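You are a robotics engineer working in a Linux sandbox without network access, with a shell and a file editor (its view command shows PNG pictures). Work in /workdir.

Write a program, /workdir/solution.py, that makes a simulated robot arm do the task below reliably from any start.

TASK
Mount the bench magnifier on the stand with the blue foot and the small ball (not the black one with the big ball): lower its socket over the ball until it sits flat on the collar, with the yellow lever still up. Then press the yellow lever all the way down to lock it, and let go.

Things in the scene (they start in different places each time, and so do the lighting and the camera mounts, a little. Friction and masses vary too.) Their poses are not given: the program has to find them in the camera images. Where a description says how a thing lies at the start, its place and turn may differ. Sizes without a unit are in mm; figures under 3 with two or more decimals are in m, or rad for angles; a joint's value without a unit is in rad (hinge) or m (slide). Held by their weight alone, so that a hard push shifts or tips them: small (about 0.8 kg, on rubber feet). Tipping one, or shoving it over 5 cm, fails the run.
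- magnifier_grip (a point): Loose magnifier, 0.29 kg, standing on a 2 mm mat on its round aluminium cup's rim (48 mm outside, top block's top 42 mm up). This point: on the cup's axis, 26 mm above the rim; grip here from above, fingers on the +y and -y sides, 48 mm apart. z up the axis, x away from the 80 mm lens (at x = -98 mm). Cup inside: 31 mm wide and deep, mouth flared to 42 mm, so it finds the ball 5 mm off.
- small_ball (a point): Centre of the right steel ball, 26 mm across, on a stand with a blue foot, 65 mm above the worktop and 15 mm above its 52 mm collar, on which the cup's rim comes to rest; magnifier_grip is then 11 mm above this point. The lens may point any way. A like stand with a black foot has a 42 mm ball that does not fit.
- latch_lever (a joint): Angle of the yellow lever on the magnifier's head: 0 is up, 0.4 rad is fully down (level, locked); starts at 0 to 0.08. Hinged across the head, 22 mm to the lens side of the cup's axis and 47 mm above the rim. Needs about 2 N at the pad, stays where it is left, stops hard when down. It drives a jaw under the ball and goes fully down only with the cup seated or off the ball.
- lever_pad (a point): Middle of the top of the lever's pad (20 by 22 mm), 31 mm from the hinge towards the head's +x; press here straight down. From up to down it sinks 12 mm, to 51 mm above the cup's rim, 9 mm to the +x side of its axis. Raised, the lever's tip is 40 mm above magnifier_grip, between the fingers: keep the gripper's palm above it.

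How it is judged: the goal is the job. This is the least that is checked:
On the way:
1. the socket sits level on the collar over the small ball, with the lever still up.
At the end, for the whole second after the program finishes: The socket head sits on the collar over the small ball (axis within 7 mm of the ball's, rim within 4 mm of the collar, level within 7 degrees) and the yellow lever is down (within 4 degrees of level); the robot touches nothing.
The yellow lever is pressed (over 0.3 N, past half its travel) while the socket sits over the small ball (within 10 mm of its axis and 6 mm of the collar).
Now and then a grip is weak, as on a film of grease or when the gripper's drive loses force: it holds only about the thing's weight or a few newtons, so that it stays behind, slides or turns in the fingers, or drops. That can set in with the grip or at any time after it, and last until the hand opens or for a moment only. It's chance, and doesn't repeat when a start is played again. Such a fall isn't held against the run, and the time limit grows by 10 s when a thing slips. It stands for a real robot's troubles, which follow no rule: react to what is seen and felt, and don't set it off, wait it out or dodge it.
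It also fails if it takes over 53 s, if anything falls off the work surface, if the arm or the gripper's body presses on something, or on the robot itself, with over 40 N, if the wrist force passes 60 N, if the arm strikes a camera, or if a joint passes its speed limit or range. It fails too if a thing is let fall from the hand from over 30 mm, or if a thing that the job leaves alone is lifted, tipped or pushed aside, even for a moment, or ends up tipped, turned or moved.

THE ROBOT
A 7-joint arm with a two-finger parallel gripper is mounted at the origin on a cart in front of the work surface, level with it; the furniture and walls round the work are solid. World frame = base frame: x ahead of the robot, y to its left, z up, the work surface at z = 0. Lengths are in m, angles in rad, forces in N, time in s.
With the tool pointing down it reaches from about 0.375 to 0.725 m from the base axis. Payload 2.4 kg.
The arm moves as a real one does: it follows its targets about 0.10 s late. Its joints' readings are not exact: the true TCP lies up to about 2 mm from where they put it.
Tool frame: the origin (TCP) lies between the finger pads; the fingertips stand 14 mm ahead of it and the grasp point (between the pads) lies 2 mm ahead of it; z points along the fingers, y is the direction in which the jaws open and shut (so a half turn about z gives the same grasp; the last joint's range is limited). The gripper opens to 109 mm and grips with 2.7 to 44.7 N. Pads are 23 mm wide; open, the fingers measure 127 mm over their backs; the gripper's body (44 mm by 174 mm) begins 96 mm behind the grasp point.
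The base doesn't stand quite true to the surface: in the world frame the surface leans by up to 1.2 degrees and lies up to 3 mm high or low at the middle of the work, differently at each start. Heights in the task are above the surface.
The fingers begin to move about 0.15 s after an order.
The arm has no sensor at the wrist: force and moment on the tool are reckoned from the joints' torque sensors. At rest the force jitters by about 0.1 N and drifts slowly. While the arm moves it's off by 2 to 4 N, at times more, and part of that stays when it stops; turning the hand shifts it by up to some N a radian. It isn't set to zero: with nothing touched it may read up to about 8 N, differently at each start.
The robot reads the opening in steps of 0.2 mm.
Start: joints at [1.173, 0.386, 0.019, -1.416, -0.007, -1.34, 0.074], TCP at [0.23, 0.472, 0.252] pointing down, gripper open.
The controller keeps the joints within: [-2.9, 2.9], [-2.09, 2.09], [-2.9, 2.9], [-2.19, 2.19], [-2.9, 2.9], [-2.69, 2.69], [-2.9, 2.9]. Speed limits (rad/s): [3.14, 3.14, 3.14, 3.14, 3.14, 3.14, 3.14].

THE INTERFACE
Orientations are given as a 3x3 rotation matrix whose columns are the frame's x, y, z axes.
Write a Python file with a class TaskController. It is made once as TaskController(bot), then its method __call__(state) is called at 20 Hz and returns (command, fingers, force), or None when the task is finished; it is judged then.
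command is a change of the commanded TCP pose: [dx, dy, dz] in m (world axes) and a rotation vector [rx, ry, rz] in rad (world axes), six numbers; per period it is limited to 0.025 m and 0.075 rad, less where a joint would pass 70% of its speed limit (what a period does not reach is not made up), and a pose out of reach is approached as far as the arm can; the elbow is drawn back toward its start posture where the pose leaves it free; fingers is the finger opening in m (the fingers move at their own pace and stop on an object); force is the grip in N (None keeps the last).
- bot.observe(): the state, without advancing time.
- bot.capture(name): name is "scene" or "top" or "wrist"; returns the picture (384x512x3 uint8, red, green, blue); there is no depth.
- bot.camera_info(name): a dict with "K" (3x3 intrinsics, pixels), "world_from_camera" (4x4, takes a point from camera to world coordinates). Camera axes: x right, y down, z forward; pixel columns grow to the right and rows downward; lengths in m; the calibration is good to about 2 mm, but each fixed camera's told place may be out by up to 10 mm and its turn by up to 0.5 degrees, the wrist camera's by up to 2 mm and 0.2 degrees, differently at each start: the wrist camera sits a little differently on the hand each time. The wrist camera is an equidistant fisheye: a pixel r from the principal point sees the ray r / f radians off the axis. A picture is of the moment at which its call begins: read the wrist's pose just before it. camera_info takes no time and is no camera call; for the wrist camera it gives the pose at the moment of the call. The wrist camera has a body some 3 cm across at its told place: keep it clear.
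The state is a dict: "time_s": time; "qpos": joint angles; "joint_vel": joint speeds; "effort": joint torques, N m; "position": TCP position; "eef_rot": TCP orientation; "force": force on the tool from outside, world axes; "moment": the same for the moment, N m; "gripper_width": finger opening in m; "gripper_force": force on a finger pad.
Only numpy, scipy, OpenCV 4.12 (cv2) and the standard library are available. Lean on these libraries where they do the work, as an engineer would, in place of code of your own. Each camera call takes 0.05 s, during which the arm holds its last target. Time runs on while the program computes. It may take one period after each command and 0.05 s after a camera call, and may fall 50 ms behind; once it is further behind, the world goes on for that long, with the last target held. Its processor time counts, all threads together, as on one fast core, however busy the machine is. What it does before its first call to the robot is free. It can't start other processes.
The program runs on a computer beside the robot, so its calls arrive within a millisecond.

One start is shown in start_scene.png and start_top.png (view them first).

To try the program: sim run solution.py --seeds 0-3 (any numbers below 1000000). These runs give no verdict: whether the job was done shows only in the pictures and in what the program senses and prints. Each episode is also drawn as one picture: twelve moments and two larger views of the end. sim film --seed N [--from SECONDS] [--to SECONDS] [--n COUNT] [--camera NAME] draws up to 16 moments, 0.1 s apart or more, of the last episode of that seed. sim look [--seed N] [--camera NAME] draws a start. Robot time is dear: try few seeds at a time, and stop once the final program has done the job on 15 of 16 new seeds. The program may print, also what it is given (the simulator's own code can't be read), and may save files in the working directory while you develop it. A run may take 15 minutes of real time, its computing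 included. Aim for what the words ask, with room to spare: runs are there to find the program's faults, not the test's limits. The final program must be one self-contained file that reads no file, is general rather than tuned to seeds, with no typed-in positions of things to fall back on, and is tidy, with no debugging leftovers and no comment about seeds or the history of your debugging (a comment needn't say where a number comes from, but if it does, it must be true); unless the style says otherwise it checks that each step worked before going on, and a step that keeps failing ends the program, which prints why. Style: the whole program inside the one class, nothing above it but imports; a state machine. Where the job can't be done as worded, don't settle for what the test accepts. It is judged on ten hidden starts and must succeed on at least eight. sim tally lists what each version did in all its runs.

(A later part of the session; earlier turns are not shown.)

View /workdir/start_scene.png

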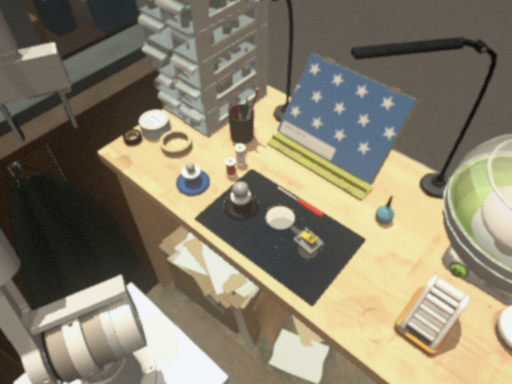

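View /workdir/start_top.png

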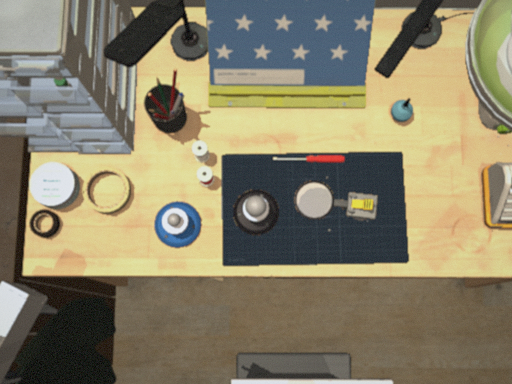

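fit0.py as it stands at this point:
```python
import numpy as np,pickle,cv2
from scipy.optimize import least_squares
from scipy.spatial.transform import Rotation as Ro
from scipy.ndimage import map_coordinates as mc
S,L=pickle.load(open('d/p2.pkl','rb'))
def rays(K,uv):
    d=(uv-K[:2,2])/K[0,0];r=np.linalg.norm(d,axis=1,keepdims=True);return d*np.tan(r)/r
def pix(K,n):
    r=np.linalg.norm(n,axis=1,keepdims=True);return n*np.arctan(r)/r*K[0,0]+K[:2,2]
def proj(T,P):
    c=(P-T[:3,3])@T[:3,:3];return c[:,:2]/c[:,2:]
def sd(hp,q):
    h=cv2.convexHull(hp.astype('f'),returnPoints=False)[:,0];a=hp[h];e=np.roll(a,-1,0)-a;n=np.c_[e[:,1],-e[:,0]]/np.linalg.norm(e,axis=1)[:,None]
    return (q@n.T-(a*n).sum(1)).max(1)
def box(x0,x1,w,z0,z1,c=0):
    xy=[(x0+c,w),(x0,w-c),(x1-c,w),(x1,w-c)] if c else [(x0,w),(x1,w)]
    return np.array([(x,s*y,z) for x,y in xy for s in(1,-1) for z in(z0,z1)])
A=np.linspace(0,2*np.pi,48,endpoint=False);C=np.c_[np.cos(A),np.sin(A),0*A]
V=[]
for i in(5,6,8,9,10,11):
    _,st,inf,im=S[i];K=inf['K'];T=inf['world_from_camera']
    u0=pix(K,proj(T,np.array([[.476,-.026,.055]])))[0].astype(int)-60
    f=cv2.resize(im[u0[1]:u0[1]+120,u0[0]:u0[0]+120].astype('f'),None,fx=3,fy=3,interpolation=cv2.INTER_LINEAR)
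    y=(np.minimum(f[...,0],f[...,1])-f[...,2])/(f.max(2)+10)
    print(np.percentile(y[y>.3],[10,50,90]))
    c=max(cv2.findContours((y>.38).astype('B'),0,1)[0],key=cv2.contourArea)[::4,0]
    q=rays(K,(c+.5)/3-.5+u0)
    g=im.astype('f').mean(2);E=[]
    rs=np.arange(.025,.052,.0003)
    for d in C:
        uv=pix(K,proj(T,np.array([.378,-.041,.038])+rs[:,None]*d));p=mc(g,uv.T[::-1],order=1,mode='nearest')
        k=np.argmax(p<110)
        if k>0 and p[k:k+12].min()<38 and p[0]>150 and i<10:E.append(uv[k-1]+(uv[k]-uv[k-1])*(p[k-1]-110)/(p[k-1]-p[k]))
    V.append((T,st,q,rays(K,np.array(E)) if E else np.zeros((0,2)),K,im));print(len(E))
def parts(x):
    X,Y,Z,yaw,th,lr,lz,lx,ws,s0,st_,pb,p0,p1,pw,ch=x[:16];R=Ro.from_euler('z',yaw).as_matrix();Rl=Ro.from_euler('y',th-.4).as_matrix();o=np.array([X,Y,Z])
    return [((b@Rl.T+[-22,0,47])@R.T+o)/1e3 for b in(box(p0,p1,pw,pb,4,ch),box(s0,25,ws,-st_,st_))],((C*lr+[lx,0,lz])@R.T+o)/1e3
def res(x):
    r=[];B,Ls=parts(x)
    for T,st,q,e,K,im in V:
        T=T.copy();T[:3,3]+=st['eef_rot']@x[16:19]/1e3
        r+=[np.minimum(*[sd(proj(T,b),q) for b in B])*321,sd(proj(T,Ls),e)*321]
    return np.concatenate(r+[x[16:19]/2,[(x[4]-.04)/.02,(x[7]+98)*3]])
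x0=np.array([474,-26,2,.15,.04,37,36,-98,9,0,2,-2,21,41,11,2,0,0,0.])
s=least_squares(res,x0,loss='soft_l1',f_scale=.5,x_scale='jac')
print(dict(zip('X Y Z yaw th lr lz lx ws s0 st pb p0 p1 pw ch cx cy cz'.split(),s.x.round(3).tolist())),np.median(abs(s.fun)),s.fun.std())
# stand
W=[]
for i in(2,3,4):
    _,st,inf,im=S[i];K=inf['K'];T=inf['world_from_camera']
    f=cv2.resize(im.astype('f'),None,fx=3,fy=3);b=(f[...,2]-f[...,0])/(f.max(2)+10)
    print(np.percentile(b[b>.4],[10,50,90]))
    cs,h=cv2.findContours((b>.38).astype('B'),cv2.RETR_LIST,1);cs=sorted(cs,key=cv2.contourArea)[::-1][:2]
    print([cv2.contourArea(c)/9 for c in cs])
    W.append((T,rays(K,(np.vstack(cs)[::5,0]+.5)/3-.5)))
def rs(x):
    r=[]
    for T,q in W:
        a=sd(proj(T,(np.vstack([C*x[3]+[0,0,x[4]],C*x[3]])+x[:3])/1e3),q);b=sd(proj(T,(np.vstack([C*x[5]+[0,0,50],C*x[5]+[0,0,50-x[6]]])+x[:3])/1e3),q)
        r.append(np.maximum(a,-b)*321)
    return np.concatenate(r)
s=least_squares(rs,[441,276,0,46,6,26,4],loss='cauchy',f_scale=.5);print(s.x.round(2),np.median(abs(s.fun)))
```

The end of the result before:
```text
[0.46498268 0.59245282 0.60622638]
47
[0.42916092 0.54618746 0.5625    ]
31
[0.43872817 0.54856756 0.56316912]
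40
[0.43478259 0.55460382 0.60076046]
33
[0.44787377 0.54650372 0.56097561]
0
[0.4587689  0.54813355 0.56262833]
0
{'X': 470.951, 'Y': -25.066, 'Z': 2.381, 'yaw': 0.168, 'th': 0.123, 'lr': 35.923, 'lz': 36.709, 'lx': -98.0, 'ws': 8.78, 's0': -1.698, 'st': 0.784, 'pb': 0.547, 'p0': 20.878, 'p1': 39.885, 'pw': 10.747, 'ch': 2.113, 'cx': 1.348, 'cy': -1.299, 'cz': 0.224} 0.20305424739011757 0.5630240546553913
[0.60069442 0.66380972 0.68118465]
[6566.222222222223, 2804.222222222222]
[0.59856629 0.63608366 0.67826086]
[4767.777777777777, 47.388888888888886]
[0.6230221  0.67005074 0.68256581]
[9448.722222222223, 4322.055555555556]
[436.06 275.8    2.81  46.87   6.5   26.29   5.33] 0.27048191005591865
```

```bash
cd /workdir; cat >> fit0.py <<'E'
s=least_squares(res,x0,loss='soft_l1',f_scale=.5,x_scale='jac');x=s.x;B,Ls=parts(x);O=[]
for T,st,q,e,K,im in V:
    T=T.copy();T[:3,3]+=st['eef_rot']@x[16:19]/1e3
    u0=pix(K,q).mean(0).astype(int)-42;o=cv2.resize(im[u0[1]:u0[1]+84,u0[0]:u0[0]+84,::-1],None,fx=6,fy=6,interpolation=cv2.INTER_CUBIC)
    R=Ro.from_euler('z',x[3]).as_matrix()
    for b in B+[(box(-27,27,24,42,42)@R.T+x[:3])/1e3,(C*24+x[:3])/1e3]:
        cv2.polylines(o,[cv2.convexHull(((pix(K,proj(T,b))-u0+.5)*6-.5).round().astype('i'))],True,(0,0,255))
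    O.append(o)
cv2.imwrite('d/m.png',np.vstack([np.hstack(O[:3]),np.hstack(O[3:])]))
E
python3 fit0.py >/dev/null
```

View /workdir/d/m.png

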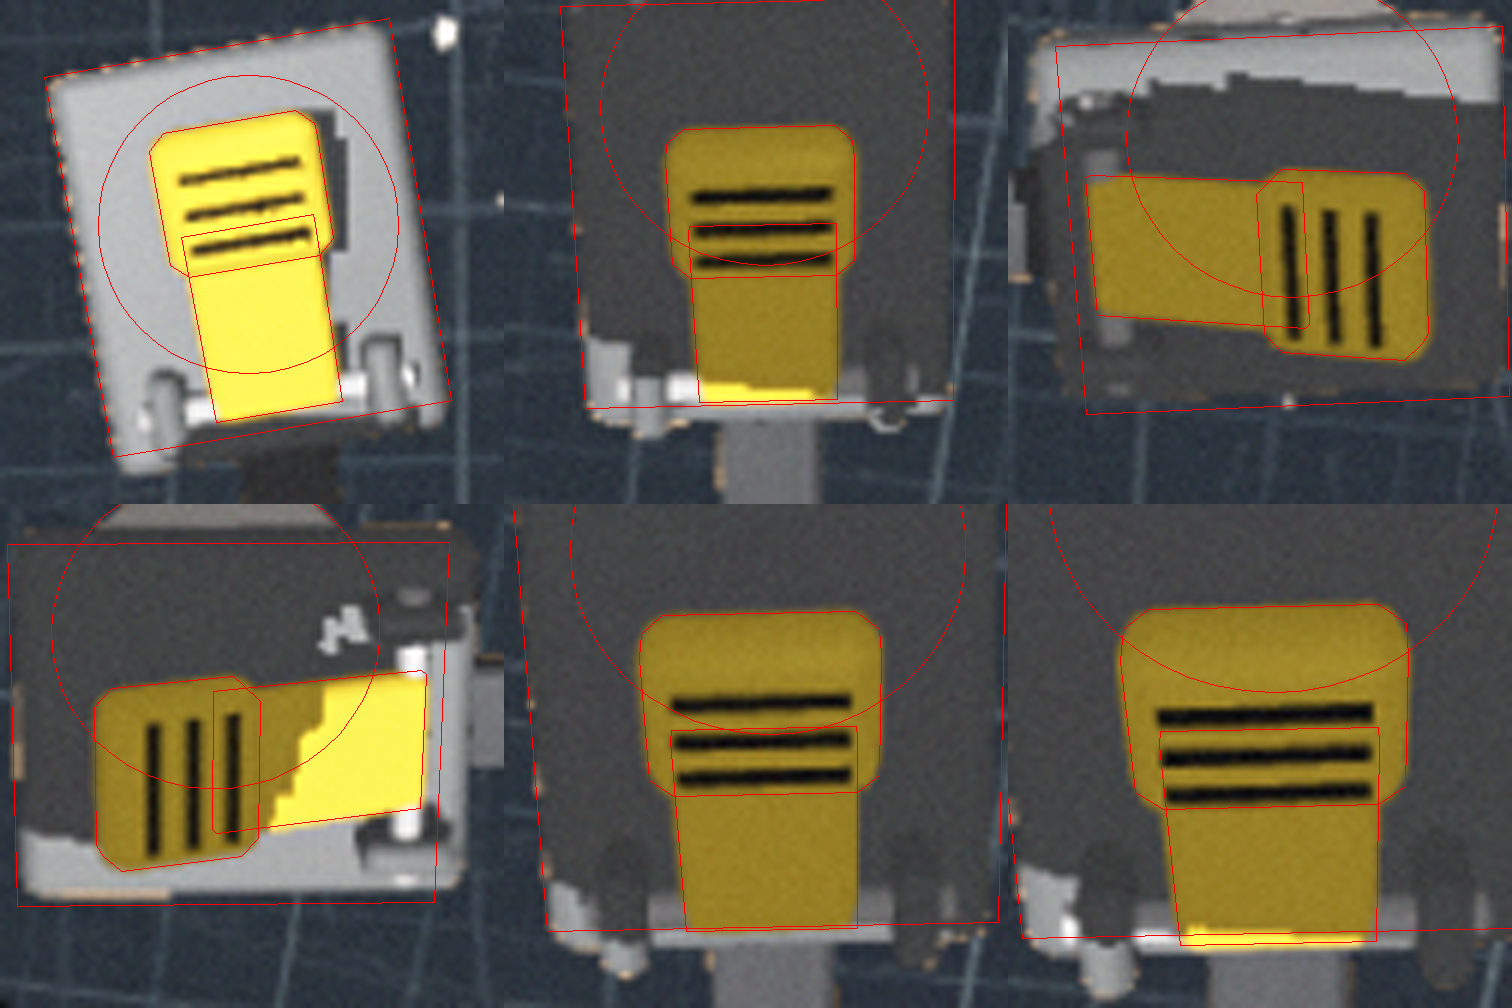

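```bash
cd /workdir; cat > fit1.py <<'E'
exec(open('fit0.py').read().split('# stand')[0])
x=s.x;CU=[]
for T,st,q,e,K,im in V:
    g=im.astype('f')[...,0];E=[];T=T.copy();T[:3,3]+=st['eef_rot']@x[16:19]/1e3
    a0=np.arctan2(st['eef_rot'][1,0],st['eef_rot'][0,0])
    if len(CU):
      for a in a0+np.linspace(-.45,.45,12):
        rs=np.arange(.031,.018,-.0002);uv=pix(K,proj(T,x[:3]/1e3+rs[:,None]*[np.cos(a),np.sin(a),0]));p=mc(g,uv.T[::-1],order=1)
        k=np.argmax(p>95)
        if k>0:E.append(uv[k-1]+(uv[k]-uv[k-1])*(p[k-1]-95)/(p[k-1]-p[k]))
    CU.append(rays(K,np.array(E)) if E else np.zeros((0,2)))
def res2(x):
    r=[res(x[:19])[:-1]]
    for (T,st,q,e,K,im),c in zip(V,CU):
        T=T.copy();T[:3,3]+=st['eef_rot']@x[16:19]/1e3
        r.append(sd(proj(T,(C*24+x[:3])/1e3),c)*321)
    return np.concatenate(r)
N='X Y Z yaw th lr lz lx ws s0 st pb p0 p1 pw ch cx cy cz'.split()
for th in(0,.04,.08):
  s=least_squares(lambda x:np.r_[res2(x),np.repeat((x[4]-th)*100,100)],x,loss='soft_l1',f_scale=.5,x_scale='jac')
  print(dict(zip(N,s.x.round(3).tolist())),s.cost)
print(s.fun[-160:-100].round(1))
x=s.x;B,Ls=parts(x);O=[]
for T,st,q,e,K,im in V:
    T=T.copy();T[:3,3]+=st['eef_rot']@x[16:19]/1e3
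    u0=pix(K,q).mean(0).astype(int)-63;o=cv2.resize(im[u0[1]:u0[1]+126,u0[0]:u0[0]+126,::-1],None,fx=4,fy=4,interpolation=cv2.INTER_CUBIC)
    R=Ro.from_euler('z',x[3]).as_matrix()
    for b in B+[Ls,(box(-27,27,23,42,42)@R.T+x[:3])/1e3,(C*24+x[:3])/1e3]:
        cv2.polylines(o,[cv2.convexHull(((pix(K,proj(T,b))-u0+.5)*4-.5).round().astype('i'))],True,(0,0,255))
    O.append(o)
cv2.imwrite('d/m.png',np.vstack([np.hstack(O[:3]),np.hstack(O[3:])]))
E
python3 fit1.py | tail -9
```

View /workdir/d/m.png

```text
{'X': 470.951, 'Y': -25.066, 'Z': 2.381, 'yaw': 0.168, 'th': 0.123, 'lr': 35.923, 'lz': 36.709, 'lx': -98.0, 'ws': 8.78, 's0': -1.698, 'st': 0.784, 'pb': 0.547, 'p0': 20.878, 'p1': 39.885, 'pw': 10.747, 'ch': 2.113, 'cx': 1.348, 'cy': -1.299, 'cz': 0.224} 0.20305424739011757 0.5630240546553913
{'X': 470.216, 'Y': -25.153, 'Z': 0.644, 'yaw': 0.168, 'th': 0.0, 'lr': 35.93, 'lz': 38.454, 'lx': -97.28, 'ws': 8.616, 's0': -0.638, 'st': 1.88, 'pb': -2.904, 'p0': 23.932, 'p1': 41.109, 'pw': 10.542, 'ch': 1.949, 'cx': 1.365, 'cy': -1.353, 'cz': 0.162} 79.79605209719622
{'X': 470.345, 'Y': -25.13, 'Z': 1.182, 'yaw': 0.169, 'th': 0.04, 'lr': 35.925, 'lz': 37.931, 'lx': -97.4, 'ws': 8.665, 's0': -0.905, 'st': 1.541, 'pb': -1.73, 'p0': 22.929, 'p1': 40.868, 'pw': 10.608, 'ch': 2.011, 'cx': 1.354, 'cy': -1.343, 'cz': 0.176} 67.39577255677665
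{'X': 470.482, 'Y': -25.107, 'Z': 1.745, 'yaw': 0.169, 'th': 0.08, 'lr': 35.921, 'lz': 37.38, 'lx': -97.532, 'ws': 8.728, 's0': -1.179, 'st': 1.145, 'pb': -0.628, 'p0': 22.06, 'p1': 40.565, 'pw': 10.676, 'ch': 2.091, 'cx': 1.345, 'cy': -1.332, 'cz': 0.19} 60.27362061859136
[-0.5  0.  -0.1 -0.2 -0.5  0.3  0.3 -0.3 -0.2  0.3  0.1  0.6  0.4  0.4
  0.3  0.8  0.4  0.1 -0.   0.3  0.6  0.   0.1  0.1 -0.9 -0.7 -0.4 -0.8
 -1.1 -0.7 -0.3 -0.8 -0.7 -0.9 -0.6 -0.4 -0.5 -0.2  0.2 -0.4 -0.1 -0.
 -0.   0.2 -0.   0.3  0.2  0.6 -1.  -0.3 -0.5 -0.1 -0.6  0.1  0.2  0.4
 -0.1 -0.4  0.6  0.9]
```

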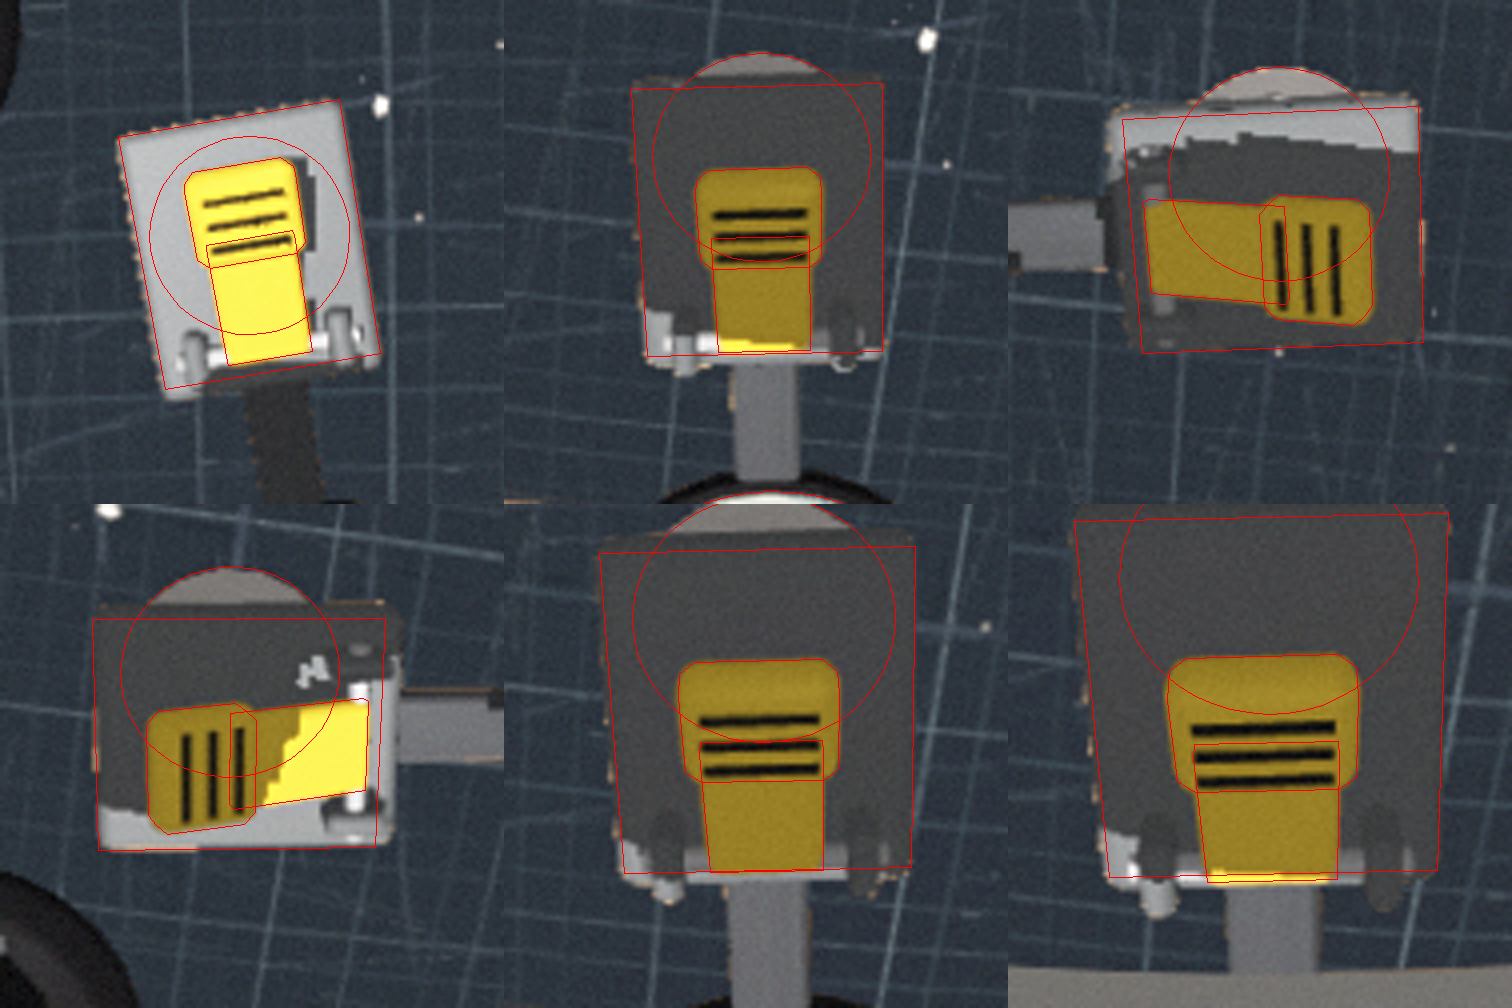

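```bash
cd /workdir; python3 -c "
import numpy as np,pickle
np.set_printoptions(suppress=True,linewidth=150)
S,L=pickle.load(open('d/p2.pkl','rb'))
for st,p in L[:3]+L[40:80]+L[-32:]: print(round(st['time_s'],2),((st['position']-p)*1e3).round(2),st['force'].round(1),st['moment'].round(2))
"; python3 -c "import matplotlib"
```

```text
0.0 [0. 0. 0.] [ 1.3  1.  -1.6] [ 0.12 -0.29 -0.09]
0.15 [-0.34  0.4   0.19] [ 1.4  0.9 -1.6] [ 0.08 -0.3  -0.08]
0.2 [-1.31  1.43  0.65] [ 0.9  0.9 -1.8] [ 0.09 -0.23 -0.07]
2.1 [ 2.26 -2.01  1.08] [ 4.7 -3.  -3.1] [-0.61 -0.72 -0.23]
2.15 [ 2.87 -2.63  0.65] [ 5.  -2.1 -3.6] [-0.49 -0.79 -0.25]
2.2 [ 3.08 -2.72  0.29] [ 5.1 -1.8 -3. ] [-0.44 -0.82 -0.25]
2.25 [ 2.99 -2.53 -0.15] [ 4.4 -2.2 -2.7] [-0.49 -0.72 -0.24]
2.3 [ 2.78 -2.22 -0.57] [ 4.2 -1.7 -2.4] [-0.4  -0.67 -0.22]
2.35 [ 2.47 -1.8  -0.98] [ 5.3 -3.  -3.2] [-0.65 -0.86 -0.28]
2.4 [ 2.04 -1.28 -1.29] [ 4.9 -2.7 -3.5] [-0.61 -0.79 -0.25]
2.45 [ 1.58 -0.57 -1.23] [ 5.3 -2.8 -2.6] [-0.59 -0.86 -0.27]
2.5 [ 1.28  0.04 -1.07] [ 5.5 -2.9 -3.6] [-0.71 -0.92 -0.31]
2.6 [ 1.75 -0.93 -0.21] [ 6.2 -3.2 -2.7] [-0.65 -1.02 -0.32]
2.65 [ 1.45 -1.14  0.88] [ 6.4 -3.2 -2.6] [-0.66 -1.05 -0.33]
2.7 [ 1.03 -1.33  2.17] [ 5.6 -3.3 -3. ] [-0.7  -0.92 -0.29]
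2.75 [ 0.53 -1.47  3.92] [ 5.1 -3.4 -2.4] [-0.69 -0.84 -0.28]
2.8 [ 0.11 -1.67  5.77] [ 5.2 -3.4 -1.9] [-0.67 -0.85 -0.27]
2.85 [-0.45 -1.93  6.86] [ 5.  -4.  -1.8] [-0.75 -0.83 -0.29]
2.9 [-1.   -2.17  7.42] [ 5.9 -3.  -1.6] [-0.57 -0.98 -0.31]
2.95 [-1.41 -2.35  7.71] [ 5.8 -2.7 -0.5] [-0.47 -0.99 -0.3 ]
3.0 [-1.55 -2.38  7.79] [ 5.6 -2.9 -2.4] [-0.58 -0.91 -0.3 ]
3.05 [-1.51 -2.33  7.8 ] [ 7.3 -2.9 -2.5] [-0.6  -1.19 -0.37]
3.1 [-1.36 -2.26  7.65] [ 5.6 -3.1 -1.8] [-0.61 -0.93 -0.29]
3.15 [-1.05 -2.13  7.41] [ 5.1 -3.9 -2.4] [-0.77 -0.82 -0.28]
3.2 [-0.55 -1.91  7.09] [ 4.8 -3.2 -1.8] [-0.62 -0.79 -0.27]
3.25 [-0.31 -1.87  6.66] [ 5.5 -3.3 -0.9] [-0.6  -0.91 -0.29]
3.3 [-0.22 -1.97  6.12] [ 4.6 -2.8 -2.6] [-0.58 -0.73 -0.25]
3.35 [ 0.06 -2.05  5.45] [ 4.8 -3.6 -1.7] [-0.67 -0.79 -0.27]
3.4 [ 0.41 -2.15  4.65] [ 4.2 -2.8 -1.5] [-0.53 -0.69 -0.22]
3.45 [ 0.8  -2.2   3.72] [ 4.3 -2.8 -1.1] [-0.52 -0.7  -0.23]
3.5 [ 1.34 -2.24  2.71] [ 4.3 -1.8 -1.4] [-0.37 -0.69 -0.19]
3.55 [ 2.02 -2.24  1.57] [ 4.3 -1.9 -2.2] [-0.4  -0.69 -0.21]
3.6 [ 2.62 -2.2   0.74] [ 4.7 -2.8 -2.6] [-0.59 -0.75 -0.25]
3.65 [ 2.9  -2.07  0.42] [ 4.9 -3.2 -2.9] [-0.68 -0.8  -0.26]
3.7 [ 2.99 -2.05  0.21] [ 4.9 -3.1 -2.8] [-0.65 -0.79 -0.26]
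3.75 [ 2.91 -2.05 -0.03] [ 4.8 -2.9 -3.2] [-0.62 -0.77 -0.26]
3.8 [ 2.85 -2.07 -0.29] [ 5.  -3.4 -2.6] [-0.69 -0.8  -0.27]
3.85 [ 2.8  -2.1  -0.52] [ 4.9 -3.7 -2.2] [-0.73 -0.8  -0.27]
3.9 [ 2.74 -2.15 -0.74] [ 5.1 -3.5 -2.3] [-0.69 -0.83 -0.28]
3.95 [ 2.69 -2.19 -0.99] [ 4.6 -3.2 -2.1] [-0.64 -0.76 -0.24]
4.05 [ 3.15 -2.25 -1.16] [ 4.7 -2.5 -2. ] [-0.5  -0.76 -0.25]
4.1 [ 4.41 -2.28 -1.03] [ 5.  -2.6 -2.1] [-0.53 -0.8  -0.25]
4.15 [ 5.97 -2.33 -0.84] [ 5.7 -2.  -1.8] [-0.44 -0.92 -0.27]
17.65 [ 2.42 -2.61  0.58] [ 4.2 -3.6 -4. ] [-0.8  -0.7  -0.23]
17.7 [ 2.12 -2.63  0.28] [ 4.2 -2.5 -3.2] [-0.58 -0.68 -0.21]
17.75 [ 1.8  -2.58  0.04] [ 3.9 -1.9 -2.8] [-0.45 -0.63 -0.19]
17.8 [ 1.57 -2.51 -0.12] [ 4.1 -1.6 -2.5] [-0.41 -0.68 -0.2 ]
17.9 [ 1.56 -2.37  0.1 ] [ 4.5 -1.5 -2.9] [-0.38 -0.74 -0.22]
17.95 [ 1.85 -2.29  0.68] [ 5.  -1.8 -1.9] [-0.4  -0.83 -0.25]
18.0 [ 2.14 -2.21  1.39] [ 5.  -1.8 -1.3] [-0.39 -0.82 -0.24]
18.05 [ 2.34 -2.16  2.09] [ 5.9 -1.7 -1. ] [-0.34 -0.99 -0.29]
18.1 [ 2.65 -2.16  2.78] [ 5.3 -2.  -1. ] [-0.39 -0.89 -0.26]
18.15 [ 3.11 -2.13  3.45] [ 5.7 -1.8 -1.8] [-0.4  -0.96 -0.28]
18.2 [ 3.75 -2.08  4.12] [ 4.4 -2.8 -2.3] [-0.58 -0.72 -0.23]
18.25 [ 4.57 -2.06  4.53] [ 4.4 -2.7 -2. ] [-0.55 -0.72 -0.22]
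18.3 [ 5.18 -1.98  4.68] [ 7.1 -3.  -1.6] [-0.59 -1.11 -0.32]
18.35 [ 4.66 -1.98  4.71] [ 5.1 -3.4 -2.2] [-0.67 -0.83 -0.26]
18.4 [ 4.02 -2.03  4.64] [ 5.6 -2.9 -1.5] [-0.56 -0.93 -0.29]
18.45 [ 3.42 -2.07  4.5 ] [ 5.5 -2.6 -0.5] [-0.45 -0.94 -0.27]
18.5 [ 3.01 -2.08  4.35] [ 5.3 -2.3 -0.6] [-0.41 -0.9  -0.26]
18.55 [ 2.7  -2.1   4.09] [ 5.2 -1.8 -1. ] [-0.35 -0.88 -0.26]
18.6 [ 2.6  -2.11  3.78] [ 5.5 -2.7 -2.1] [-0.55 -0.94 -0.28]
18.65 [ 2.63 -2.12  3.39] [ 4.7 -1.5 -1.8] [-0.32 -0.78 -0.23]
18.7 [ 2.67 -2.1   2.94] [ 4.8 -2.3 -2.3] [-0.5  -0.79 -0.24]
18.75 [ 2.69 -2.09  2.42] [ 4.2 -2.3 -2.6] [-0.5  -0.7  -0.21]
18.8 [ 2.68 -2.1   1.78] [ 4.9 -1.8 -2. ] [-0.39 -0.81 -0.24]
18.85 [ 2.7 -2.1  1.1] [ 5.4 -2.6 -2.1] [-0.54 -0.9  -0.28]
18.9 [ 2.74 -2.12  0.56] [ 6.3 -3.1 -2.1] [-0.6  -1.05 -0.32]
18.95 [ 2.74 -2.12  0.31] [ 6.5 -3.3 -2.1] [-0.66 -1.09 -0.32]
19.0 [ 2.65 -2.12  0.21] [ 6.2 -3.4 -2. ] [-0.66 -1.03 -0.32]
19.05 [ 2.55 -2.13  0.15] [ 6.8 -3.4 -2. ] [-0.69 -1.12 -0.33]
19.1 [ 2.39 -2.1   0.09] [ 6.6 -3.1 -1.8] [-0.61 -1.1  -0.33]
19.15 [ 2.28 -2.12  0.05] [ 6.7 -3.  -2. ] [-0.6  -1.1  -0.33]
19.2 [ 2.13 -2.14 -0.02] [ 6.2 -2.5 -2. ] [-0.5  -1.03 -0.31]
19.25 [ 1.99 -2.14 -0.08] [ 6.5 -2.3 -1.9] [-0.46 -1.08 -0.31]
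Traceback (most recent call last):
  File "<string>", line 1, in <module>
    import matplotlib
ModuleNotFoundError: No module named 'matplotlib'
```

```bash
cd /workdir; cat > solution.py <<'E'
import cv2
import numpy as np
from scipy.ndimage import map_coordinates
from scipy.optimize import least_squares
from scipy.spatial.transform import Rotation


class TaskController:
    """Mounts the magnifier on the blue stand and locks its lever.

    A state machine: each state is a generator that yields one command per period and
    returns the name of the next state. Poses are 4x4 matrices. The head frame has its
    origin at the centre of the cup's rim, z up the cup's axis and x away from the lens.
    """

    PERIOD = 0.05
    UP = np.array([0.0, 0.0, 1.0])

    # Magnifier, in the head frame.
    GRIP_HEIGHT = 0.026
    CUP_WIDTH = 0.048
    HINGE = np.array([-0.022, 0.0, 0.047])
    LEVER_DOWN = 0.4
    PAD_DOWN = np.array([0.009, 0.0, 0.051])
    LENS_CENTRE = np.array([-0.0976, 0.0, 0.0375])
    GLASS_RADIUS = 0.0359
    MAT = 0.002

    # Stand, above the worktop.
    FOOT_RADIUS, FOOT_HEIGHT = 0.0469, 0.0065
    COLLAR_RADIUS, COLLAR_HEIGHT, COLLAR_THICKNESS = 0.0263, 0.050, 0.005
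    BALL_TOP = 0.078

    # Hand.
    GRASP_AHEAD, TIP_AHEAD = 0.002, 0.014
    WIDE, CLEAR = 0.109, 0.076
    GRIP_FORCE = 44.0
    LOOK_HEIGHT = 0.135
    CARRY_HEIGHT = 0.112  # of the rim: above both balls

    MAX_VISITS = 4

    def __init__(self, bot):
        self.bot = bot
        angles = np.linspace(0, 2 * np.pi, 40, endpoint=False)
        self.circle = np.c_[np.cos(angles), np.sin(angles), np.zeros(40)]
        self.lever_parts = [self.slab(-0.0011, 0.025, 0.0087, -0.0013, 0.0013, 0.0),
                            self.slab(0.022, 0.0406, 0.01065, -0.001, 0.004, 0.002)]
        self.now = bot.observe()
        self.target = self.tool()
        self.fingers = self.WIDE
        self.stand = None       # centre of the stand's underside
        self.head = None        # world from head
        self.held = None        # tool from head
        self.held_spot = None   # where the lever shows in the wrist picture while held
        self.lever = 0.04
        self.reversed = False   # gripped with the wrist camera on the lens side
        self.visits = {}
        self.state, self.steps = "survey", self.survey()

    def __call__(self, state):
        self.now = state
        while self.state != "done":
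            try:
                return next(self.steps), self.fingers, self.GRIP_FORCE
            except StopIteration as finished:
                self.enter(finished.value)
        return None

    def enter(self, state):
        self.visits[state] = self.visits.get(state, 0) + 1
        if self.visits[state] > self.MAX_VISITS:
            self.say(f"giving up: '{state}' did not work in {self.MAX_VISITS} tries")
            state = "done"
        self.state = state
        if state != "done":
            self.steps = getattr(self, state)()

    def say(self, text):
        print(f"[{self.now['time_s']:5.1f} s] {self.state}: {text}")

    def retry(self, state, why):
        self.say(why)
        return state

    # ------------------------------------------------------------------ states

    def survey(self):
        """Find the stand and the magnifier roughly in the top camera."""
        yield from self.wait(0.05)
        view = self.look("top")
        self.stand, self.head = self.spot_stand(view), self.spot_magnifier(view)
        if self.stand is None or self.head is None:
            return self.retry("survey", "stand or magnifier not seen")
        self.reversed = abs(self.wrap(self.yaw(self.head) - self.bearing(self.head))) > 2.3
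        return "measure_stand"

    def measure_stand(self):
        """Look straight down on the stand, the hand turned as it will be for mounting."""
        pose = self.down(self.stand + self.LOOK_HEIGHT * self.UP, self.mount_yaw())
        pose[:3, 3] -= 0.06 * pose[:3, 0]
        yield from self.move(pose)
        yield from self.wait(0.25)
        stand = self.fit_stand(self.look("wrist"))
        if stand is None:
            return self.retry("survey", "the stand's outline does not fit")
        self.stand = stand
        return "measure_magnifier"

    def measure_magnifier(self):
        """Measure the magnifier from above, then again from just over the grip."""
        spot = self.apply(self.head, [-0.02 if self.reversed else -0.06, 0, 0])
        yield from self.move(self.down([*spot[:2], self.LOOK_HEIGHT], self.grip_yaw()))
        yield from self.wait(0.25)
        views = [self.look("wrist")]
        fit = self.fit_magnifier(views, self.head, 0.04, [0.02, 0.02, 0.005, 0.02, 0.02, 0.3, 0.03])
        if fit is None:
            return self.retry("survey", "the magnifier's outline does not fit")
        self.head, self.lever = fit
        self.fingers = self.CLEAR
        yield from self.move(self.raised(self.grip_pose(), 0.06))
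        yield from self.settle()
        views.append(self.look("wrist"))
        fit = self.fit_magnifier(views, self.head, 0.04, [0.02, 0.02, 0.005, 0.02, 0.02, 0.3, 0.03])
        if fit is None:
            return self.retry("survey", "the magnifier's outline does not fit")
        self.head, self.lever = fit
        return "grasp"

    def grasp(self):
        yield from self.move(self.grip_pose(), speed=0.1)
        yield from self.settle()
        yield from self.set_fingers(0.0)
        if abs(self.now["gripper_width"] - self.CUP_WIDTH) > 0.004:
            return self.retry("back_off", "the cup is not between the fingers")
        self.held = np.linalg.inv(self.tool()) @ self.head
        if not self.measure_held():
            return self.retry("back_off", "the magnifier is not seen in the hand")
        return "carry"

    def carry(self):
        lifted = self.raised(self.target, self.CARRY_HEIGHT - self.head[2, 3])
        over = self.mount_pose(self.CARRY_HEIGHT - self.COLLAR_HEIGHT)
        for pose in (lifted, over):
            if not (yield from self.move(pose, watch=True)):
                return self.retry("back_off", "the magnifier slipped")
        return "seat"

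    def seat(self):
        gap = self.BALL_TOP - self.COLLAR_HEIGHT + 0.006
        yield from self.move(self.mount_pose(gap), speed=0.1)
        self.measure_held()
        yield from self.move(self.mount_pose(gap))
        yield from self.settle()
        touched = yield from self.lower(gap - 0.006, 0.03, 6.0)
        if not touched:
            touched = yield from self.lower(0.012, 0.008, 5.0)
        self.measure_held()
        self.head = self.tool() @ self.held
        if not touched or not self.is_seated():
            return self.retry("done", "the cup is not on the collar")
        return "release"

    def release(self):
        yield from self.set_fingers(self.CLEAR)
        yield from self.move(self.raised(self.target, 0.07))
        return "press"

    def press(self):
        yield from self.wait(0.2)
        fit = self.fit_magnifier([self.look("wrist")], self.head, self.lever, [0.005, 0.005, 0.002, 0.03, 0.03, 0.1, 0.02])
        self.head, self.lever = fit
        self.is_seated()
        pad = self.apply(self.head, self.PAD_DOWN)
        pose = self.down(pad + self.TIP_AHEAD * self.UP, self.grip_yaw())
        self.fingers = 0.0
        yield from self.move(self.raised(pose, 0.024), speed=0.1)
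        yield from self.set_fingers(0.0)
        yield from self.settle()
        touched = yield from self.lower(0.018, 0.02, 9.0)
        if not touched:
            touched = yield from self.lower(0.012, 0.008, 7.0)
        self.say(f"{touched} {self.now['position'] - pose[:3, 3]}")
        self.fingers = 0.0
        yield from self.move(self.raised(pose, 0.02))
        self.fingers = self.WIDE
        yield from self.move(self.raised(pose, 0.05))
        yield from self.set_fingers(self.WIDE)
        fit = self.fit_magnifier([self.look("wrist")], self.head, 0.3, [0.005, 0.005, 0.002, 0.02, 0.02, 0.1, 0.3])
        self.head, self.lever = fit
        self.is_seated()
        return "done"

    def back_off(self):
        for _ in range(10):
            self.look("wrist")
            yield from self.wait(0.1)
        return "done"

    # ------------------------------------------------------------------ task poses

    def grip_yaw(self):
        return self.yaw(self.head) + (np.pi if self.reversed else 0.0)

    def grip_pose(self):
        point = self.apply(self.head, [0, 0, self.GRIP_HEIGHT + self.GRASP_AHEAD])
        return self.down(point, self.grip_yaw())

    def mount_yaw(self):
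        """The hand's turn for mounting: the lens ends up over the open front of the bench."""
        return 0.75 * np.pi if self.reversed else 0.0

    def mount_pose(self, gap):
        """Tool pose that holds the rim `gap` above the collar."""
        rim = self.stand + (self.COLLAR_HEIGHT + gap) * self.UP
        pose = self.down(rim, self.mount_yaw())
        pose[:3, 3] -= pose[:3, :3] @ self.held[:3, 3]
        return pose

    def is_seated(self):
        error = self.head[:3, 3] - self.stand - self.COLLAR_HEIGHT * self.UP
        return np.hypot(*error[:2]) < 0.005 and abs(error[2]) < 0.004 and self.tilt(self.head) < 0.09

    # ------------------------------------------------------------------ motion

    def command(self, pose):
        """The change that takes the commanded pose to `pose`."""
        step = self.difference(pose, self.target)
        self.target = pose
        return step

    def wait(self, seconds):
        for _ in range(round(seconds / self.PERIOD)):
            yield np.zeros(6)

    def move(self, goal, speed=0.3, turn_rate=1.3, watch=False):
        """Smooth straight move. With `watch` it ends early, returning False, on a slip."""
        start = self.target
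        shift = goal[:3, 3] - start[:3, 3]
        turn = self.wrist_turn(goal) - self.wrist_turn(start)
        turn = self.bearing(goal) - self.bearing(start) + turn
        unturned = self.shifted(goal, [0, 0, 0, 0, 0, -turn])
        lean = self.difference(unturned, start)[3:]
        distance, angle = np.linalg.norm(shift), np.hypot(turn, np.linalg.norm(lean))
        seconds = max(1.5 * distance / speed, 1.5 * angle / turn_rate, np.sqrt(6 * distance / 1.2))
        count = max(1, int(np.ceil(seconds / self.PERIOD)))
        for k in range(1, count + 1):
            s = (k / count) ** 2 * (3 - 2 * k / count)
            pose = self.shifted(start, s * np.r_[shift, lean])
            yield self.command(self.shifted(pose, [0, 0, 0, 0, 0, s * turn]))
            if watch and k % 4 == 0 and self.has_slipped():
                return False
        return True

    def settle(self):
        """Trim the command until the measured pose agrees with the target."""
        yield from self.wait(0.2)
        for _ in range(10):
            error = self.difference(self.target, self.tool())
            if np.linalg.norm(error[:3]) < 0.0005:
                return
            yield 0.15 * error

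    def lower(self, depth, speed, force):
        """Go straight down by at most `depth`; True if stopped by `force` from below."""
        free = self.now["force"][2]
        for _ in range(round(depth / (speed * self.PERIOD))):
            yield self.command(self.raised(self.target, -speed * self.PERIOD))
            if self.now["force"][2] - free > force:
                yield self.command(self.raised(self.target, self.now["position"][2] - self.target[2, 3]))
                return True
        return False

    def set_fingers(self, opening):
        """Order an opening and wait until the fingers have stopped."""
        self.fingers = opening
        yield from self.wait(0.25)
        for _ in range(30):
            before = self.now["gripper_width"]
            yield from self.wait(0.1)
            if abs(self.now["gripper_width"] - before) < 0.0005:
                return

    # ------------------------------------------------------------------ the magnifier in the hand

    def measure_held(self):
        view = self.look("wrist")
        tool = self.tool()
        fit = self.fit_magnifier([view], tool @ self.held, self.lever, [0.004, 0.004, 0.002, 0.005, 0.03, 0.03, 0.005])
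        if fit is None:
            return False
        self.held = np.linalg.inv(tool) @ fit[0]
        self.held_spot = self.lever_spot(view)
        return True

    def lever_spot(self, view):
        outline = self.lever_outline(view, self.tool() @ self.held, scale=1)
        return None if outline is None else np.r_[outline.min(0), outline.max(0)]

    def has_slipped(self):
        if self.now["gripper_width"] < self.CUP_WIDTH - 0.006:
            return True
        spot = self.lever_spot(self.look("wrist"))
        return spot is None or np.abs(spot - self.held_spot).max() > 0.015

    # ------------------------------------------------------------------ vision

    def look(self, name):
        self.now = self.bot.observe()
        info = self.bot.camera_info(name)
        return {"K": info["K"], "pose": info["world_from_camera"], "fisheye": name == "wrist",
                "image": self.bot.capture(name)}

    @staticmethod
    def project(view, points):
        """World points to the camera's z = 1 plane."""
        local = (points - view["pose"][:3, 3]) @ view["pose"][:3, :3]
        return local[..., :2] / np.maximum(local[..., 2:], 1e-3)

    def pixels(self, view, points):
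        plane = self.project(view, points)
        if view["fisheye"]:
            radius = np.linalg.norm(plane, axis=-1, keepdims=True) + 1e-9
            plane = plane * np.arctan(radius) / radius
        return plane * view["K"][0, 0] + view["K"][:2, 2]

    @staticmethod
    def unproject(view, pixels):
        """Pixels to the camera's z = 1 plane."""
        plane = (pixels - view["K"][:2, 2]) / view["K"][0, 0]
        if view["fisheye"]:
            radius = np.linalg.norm(plane, axis=-1, keepdims=True) + 1e-9
            plane = plane * np.tan(radius) / radius
        return plane

    def at_height(self, view, pixels, height):
        """Where the pixels' rays meet a level plane."""
        plane = self.unproject(view, np.atleast_2d(pixels))
        rays = np.c_[plane, np.ones(len(plane))] @ view["pose"][:3, :3].T
        origin = view["pose"][:3, 3]
        return origin + rays * (height - origin[2]) / rays[:, 2:]

    def brightness(self, view, points):
        if "grey" not in view:
            view["grey"] = cv2.cvtColor(view["image"], cv2.COLOR_RGB2GRAY).astype(np.float32)
        pixels = self.pixels(view, points)
        return map_coordinates(view["grey"], [pixels[..., 1], pixels[..., 0]], order=1)

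    @staticmethod
    def yellow(image):
        red, green, blue = cv2.split(image.astype(np.float32))
        return ((np.minimum(red, green) - blue > 0.38 * (np.maximum(red, green) + 10))
                & (green > 0.7 * red) & (red > 0.85 * green))

    @staticmethod
    def blue(image):
        red, _, blue = cv2.split(image.astype(np.float32))
        return (blue - red > 0.38 * (blue + 10)) & (blue - red > 30)

    @staticmethod
    def outlines(mask, mode=cv2.RETR_LIST):
        return [c[:, 0] for c in cv2.findContours(mask.astype(np.uint8), mode, cv2.CHAIN_APPROX_NONE)[0]]

    def outlines_near(self, view, colour, point, radius, scale):
        """Outlines of a colour round a world point, largest first, in pixels."""
        half = radius * view["K"][0, 0] / np.linalg.norm(point - view["pose"][:3, 3])
        centre = self.pixels(view, point)
        low, high = np.maximum(centre - half, 0).astype(int), np.maximum(centre + half, 0).astype(int)
        crop = view["image"][low[1]:high[1], low[0]:high[0]]
        if crop.size == 0:
            return []
        found = self.outlines(colour(cv2.resize(crop, None, fx=scale, fy=scale)))
        found = [c for c in found if cv2.contourArea(c) > 40 * scale ** 2]
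        return [(c + 0.5) / scale - 0.5 + low for c in sorted(found, key=cv2.contourArea, reverse=True)]

    def spot_stand(self, view):
        """The round blue patch of the foot's size."""
        best, best_error = None, 0.35
        for outline in self.outlines(self.blue(view["image"])):
            if len(outline) < 40:
                continue
            flat = self.at_height(view, outline, self.FOOT_HEIGHT)[:, :2].astype(np.float32)
            centre, radius = cv2.minEnclosingCircle(flat)
            fill = cv2.contourArea(cv2.convexHull(flat)) / (np.pi * radius ** 2)
            error = abs(radius / self.FOOT_RADIUS - 1) + 1 - fill
            if error < best_error:
                best, best_error = np.array([*centre, 0.0]), error
        return best

    def spot_magnifier(self, view):
        """A lever-sized yellow patch with the lens's dark ring at the right distance."""
        yaws = np.linspace(-np.pi, np.pi, 120, endpoint=False)
        axes = np.c_[np.cos(yaws), np.sin(yaws), np.zeros(120)]
        best, best_score = None, 25.0
        for outline in self.outlines(self.yellow(view["image"])):
            if not 20 < len(outline) < 120:
                continue
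            flat = self.at_height(view, outline, 0.058)[:, :2].astype(np.float32)
            centre, sides, _ = cv2.minAreaRect(flat)
            if not (0.012 < min(sides) < 0.03 and 0.025 < max(sides) < 0.05):
                continue
            for reach in np.arange(0.088, 0.103, 0.002):
                lenses = np.array([*centre, self.MAT + self.LENS_CENTRE[2]]) - reach * axes
                glass, ring = (self.brightness(view, lenses[:, None] + radius * self.circle)
                               for radius in (self.GLASS_RADIUS - 0.005, self.GLASS_RADIUS + 0.003))
                scores = np.percentile(glass - ring, 25, axis=1)
                k = scores.argmax()
                if scores[k] > best_score:
                    origin = np.array([*centre, self.MAT]) + 0.004 * axes[k]
                    best, best_score = self.upright(origin, yaws[k]), scores[k]
        return best

    @staticmethod
    def outside(corners, points):
        """Signed distance of 2D points from the convex hull of the corners."""
        hull = corners[cv2.convexHull(corners.astype(np.float32), returnPoints=False)[:, 0]]
        edges = np.diff(hull, axis=0, append=hull[:1])
        normals = edges[:, ::-1] * [1, -1] / np.hypot(*edges.T)[:, None]
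        return (points @ normals.T - (hull * normals).sum(1)).max(1)

    def fit_stand(self, view):
        """Fit the foot and the collar to the edges of the blue ring between them."""
        found = self.outlines_near(view, self.blue, self.stand, 0.075, 3)
        if not found:
            return None
        edge = self.unproject(view, np.vstack(found[:2])[::8])
        foot, collar = self.circle * self.FOOT_RADIUS, self.circle * self.COLLAR_RADIUS
        foot = np.vstack([foot, foot + self.FOOT_HEIGHT * self.UP])
        collar = np.vstack([collar, collar - self.COLLAR_THICKNESS * self.UP]) + self.COLLAR_HEIGHT * self.UP

        def residuals(base):
            return view["K"][0, 0] * np.maximum(self.outside(self.project(view, foot + base), edge),
                                                -self.outside(self.project(view, collar + base), edge))

        centre, _ = cv2.minEnclosingCircle(self.at_height(view, found[0], self.FOOT_HEIGHT)[:, :2].astype(np.float32))
        fit = least_squares(residuals, [*centre, 0.0], loss="cauchy", f_scale=0.7, x_scale=0.001, max_nfev=20)
        return fit.x if np.median(np.abs(fit.fun)) < 0.8 and abs(fit.x[2]) < 0.015 else None

    def lever_outline(self, view, head, scale=3):
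        found = self.outlines_near(view, self.yellow, self.apply(head, [0, 0, 0.055]), 0.045, scale)
        if not found:
            return None
        return self.unproject(view, found[0][::max(1, len(found[0]) // 70)])

    def lens_outline(self, view, head):
        """Points where the bright glass meets the lens's black ring."""
        radii = self.GLASS_RADIUS + np.arange(-0.012, 0.012, 0.0004)
        points = self.apply(head, self.LENS_CENTRE + self.circle[:, None] * radii[:, None])
        edge = []
        for line, grey in zip(points, self.brightness(view, points)):
            level = (grey[:5].mean() + grey.min()) / 2
            k = np.argmax(grey < level)
            if k > 4 and grey[:5].min() > 90 and 0 < grey[k:k + 10].min() < 45:
                edge.append(line[k - 1] + (line[k] - line[k - 1]) * (grey[k - 1] - level) / (grey[k - 1] - grey[k]))
        return self.project(view, np.array(edge)) if len(edge) >= 12 else None

    def fit_magnifier(self, views, guess, lever, spread):
        """Fit the head's pose and the lever's angle to the lever's and the lens's outlines.

        `spread` says how far the guess may be off: shift and turn in the head's axes,
        then the lever's angle. Returns (pose, angle), or None if the outlines do not fit.
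        """
        spread = np.array(spread)
        levers = [self.lever_outline(view, guess) for view in views]
        if any(outline is None for outline in levers):
            return None
        glass = self.LENS_CENTRE + self.GLASS_RADIUS * self.circle

        def unpack(x):
            x = x * spread
            return guess @ self.shifted(np.eye(4), x[:6]), lever + x[6]

        def residuals(x, lenses):
            head, angle = unpack(x)
            hinge = head @ self.shifted(np.eye(4), [*self.HINGE, 0, angle - self.LEVER_DOWN, 0])
            parts = [self.apply(hinge, part) for part in self.lever_parts]
            errors = []
            for view, outline, lens in zip(views, levers, lenses):
                errors.append(np.minimum(*(self.outside(self.project(view, p), outline) for p in parts)))
                if lens is not None:
                    errors.append(self.outside(self.project(view, self.apply(head, glass)), lens))
            return np.r_[np.concatenate(errors) * views[0]["K"][0, 0], np.repeat(x / 2, 8)]

        def solve(x, lenses):
            return least_squares(residuals, x, args=(lenses,), loss="soft_l1", f_scale=0.7,
                                 ftol=1e-3, max_nfev=20)

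        fit = solve(np.zeros(7), [None] * len(views))
        lenses = [self.lens_outline(view, unpack(fit.x)[0]) for view in views]
        if any(lens is not None for lens in lenses):
            fit = solve(fit.x, lenses)
        self.misfit = np.percentile(np.abs(fit.fun[:-56]), 75)
        return unpack(fit.x) if self.misfit < 1.5 else None

    # ------------------------------------------------------------------ geometry

    @staticmethod
    def slab(near, far, half_width, bottom, top, chamfer):
        """Corners of a box along x whose upright edges are chamfered."""
        plan = [(near + chamfer, half_width), (near, half_width - chamfer),
                (far - chamfer, half_width), (far, half_width - chamfer)]
        return np.unique([(x, side * y, z) for x, y in plan for side in (1, -1) for z in (bottom, top)], axis=0)

    def tool(self):
        pose = np.eye(4)
        pose[:3, :3], pose[:3, 3] = self.now["eef_rot"], self.now["position"]
        return pose

    @staticmethod
    def apply(pose, points):
        return np.asarray(points) @ pose[:3, :3].T + pose[:3, 3]

    @staticmethod
    def shifted(pose, change):
        """The pose moved by change[:3] and turned on the spot by change[3:], in world axes."""
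        change = np.asarray(change, dtype=float)
        moved = pose.copy()
        moved[:3, 3] += change[:3]
        moved[:3, :3] = cv2.Rodrigues(change[3:])[0] @ pose[:3, :3]
        return moved

    @staticmethod
    def difference(pose, start):
        turn = Rotation.from_matrix(pose[:3, :3] @ start[:3, :3].T).as_rotvec()
        return np.r_[pose[:3, 3] - start[:3, 3], turn]

    def raised(self, pose, height):
        return self.shifted(pose, [0, 0, height, 0, 0, 0])

    def upright(self, point, yaw):
        return self.shifted(np.eye(4), [*point, 0, 0, yaw])

    def down(self, point, yaw):
        return self.upright(point, yaw) @ np.diag([1.0, -1.0, -1.0, 1.0])

    @staticmethod
    def yaw(pose):
        return np.arctan2(pose[1, 0], pose[0, 0])

    @staticmethod
    def bearing(pose):
        return np.arctan2(pose[1, 3], pose[0, 3])

    def wrist_turn(self, pose):
        """The hand's turn against the arm; moves never take it through a half turn."""
        return self.wrap(self.yaw(pose) - self.bearing(pose))

    @staticmethod
    def tilt(pose):
        return np.arccos(np.clip(pose[2, 2], -1, 1))

    @staticmethod
    def wrap(angle):
        return (angle + np.pi) % (2 * np.pi) - np.pi
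E
cat > wrap.txt <<'E'

import pickle, os, time, glob
np.set_printoptions(suppress=True,precision=2,linewidth=160)
Base=TaskController
class TaskController(Base):
    def __init__(s,bot):
        s.views=[];s.log=[];s.id=len(glob.glob('/workdir/d/r*.pkl'));super().__init__(bot);print('rec',s.id)
    def look(s,n):
        v=super().look(n);s.views.append((s.state,s.now,dict(v),n));return v
    def enter(s,st):
        print(f"  {s.now['time_s']:.1f} -> {st}");super().enter(st)
    def fit_stand(s,v):
        t=time.process_time();r=super().fit_stand(v);print('   stand',s.stand*1e3,None if r is None else r*1e3,round(time.process_time()-t,3));return r
    def fit_magnifier(s,v,g,l,*a,**k):
        t=time.process_time();r=super().fit_magnifier(v,g,l,*a,**k);t=time.process_time()-t
        if r is None: print('   fit none',getattr(s,'misfit',0))
        else: print('   fit',r[0][:3,3]*1e3,Rotation.from_matrix(r[0][:3,:3]).as_euler('ZYX',degrees=True),'lever %.3f mis %.2f t %.3f'%(r[1],getattr(s,'misfit',0),t),'in tool',(np.linalg.inv(s.tool())@r[0])[:3,3]*1e3)
        return r
    def is_seated(s):
        r=super().is_seated();print('   seated',r,(s.head[:3,3]-s.stand-[0,0,.05])*1e3,round(np.degrees(s.tilt(s.head)),1));return r
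    def __call__(s,st):
        try: r=super().__call__(st)
        except Exception:
            import traceback;print(traceback.format_exc());r=None
        s.log.append((s.state,st,s.target.copy()))
        if r is None or st['time_s']>62:
            pickle.dump((s.views,s.log),open(f'/workdir/d/r{s.id}.pkl','wb'));return None
        #HOOK
        return r
E
cat > off.py <<'E'
import pickle,numpy as np,cv2,time
from solution import TaskController as T
np.set_printoptions(suppress=True,precision=2,linewidth=160)
S,L=pickle.load(open('d/p2.pkl','rb'))
class B:
    def observe(s):return S[0][1]
c=T(B())
def V(i):return dict(K=S[i][2]['K'],pose=S[i][2]['world_from_camera'],fisheye=S[i][0]=='wrist',image=S[i][3])
if __name__=='__main__':
  v=V(0);c.stand=c.spot_stand(v);h=c.spot_magnifier(v);print(c.stand*1e3,h[:3,3]*1e3,c.yaw(h))
  for i in(2,3,4):print(c.fit_stand(V(i))*1e3)
  for i in(5,6,8,9,10,11):
    t=time.time();r=c.fit_magnifier([V(i)],h,.04,[0.02, 0.02, 0.005, 0.02, 0.02, 0.3, 0.03]);print(r[0][:3,3]*1e3,c.yaw(r[0]),c.tilt(r[0]),r[1],c.misfit,time.time()-t)
  for s in range(4,16):
    v=V(0);v['image']=cv2.imread(f'pics/look_{s}.png')[...,::-1].copy();t=time.time();h=c.spot_magnifier(v);print(s,c.spot_stand(v),h if h is None else (h[:3,3],np.degrees(c.yaw(h)).round()),time.time()-t)
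E
python3 off.py
```

```text
[445.1  278.01   0.  ] [476.96 -27.12   2.  ] 0.15707963267948966
[436.3  275.7    2.91]
[435.93 275.73   2.48]
[436.02 275.95   3.11]
[469.3  -26.43   2.02] 0.1662407980415003 0.002780527923135631 0.04754195163645276 0.22500634600986963 0.031955718994140625
[469.56 -26.71   2.21] 0.1675396245216503 0.0017329522918780355 0.05785391025913999 0.254536709397013 0.046907901763916016
[471.26 -26.74  -0.18] 0.16269784709888302 0.017705784334313277 0.06992736330957247 0.38051249920724967 0.04190516471862793
[467.93 -23.5   -0.44] 0.17299055885987868 0.011613880309653437 0.07155846568040007 0.3948967611216314 0.03329014778137207
[469.68 -26.32   2.46] 0.16922965167409793 0.00906072956717251 0.04618611936600065 0.356461708908931 0.029003381729125977
[469.49 -26.28   2.67] 0.1690103494572154 0.008992310352303365 0.059225711805411724 0.3145041773881907 0.029575586318969727
4 [0.52 0.31 0.  ] (array([0.45, 0.01, 0.  ]), np.float64(123.0)) 0.022129535675048828
5 [0.55 0.3  0.  ] (array([ 0.51, -0.11,  0.  ]), np.float64(138.0)) 0.013943195343017578
6 [0.47 0.3  0.  ] (array([ 0.47, -0.11,  0.  ]), np.float64(-123.0)) 0.018500566482543945
7 [0.45 0.32 0.  ] (array([ 0.45, -0.03,  0.  ]), np.float64(-99.0)) 0.01912093162536621
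8 [0.42 0.33 0.  ] (array([ 0.5 , -0.03,  0.  ]), np.float64(54.0)) 0.01952672004699707
9 [0.59 0.25 0.  ] (array([ 0.47, -0.11,  0.  ]), np.float64(-39.0)) 0.019375085830688477
10 [0.56 0.29 0.  ] (array([ 0.51, -0.04,  0.  ]), np.float64(78.0)) 0.022503376007080078
11 [0.52 0.28 0.  ] (array([ 0.51, -0.01,  0.  ]), np.float64(66.0)) 0.025899648666381836
12 [0.58 0.32 0.  ] (array([ 0.49, -0.04,  0.  ]), np.float64(-162.0)) 0.021907806396484375
13 [0.56 0.27 0.  ] (array([ 0.6 , -0.14,  0.  ]), np.float64(96.0)) 0.019901037216186523
14 [0.54 0.29 0.  ] (array([0.45, 0.02, 0.  ]), np.float64(63.0)) 0.023455142974853516
15 [0.49 0.26 0.  ] (array([ 0.49, -0.12,  0.  ]), np.float64(6.0)) 0.02058887481689453
```

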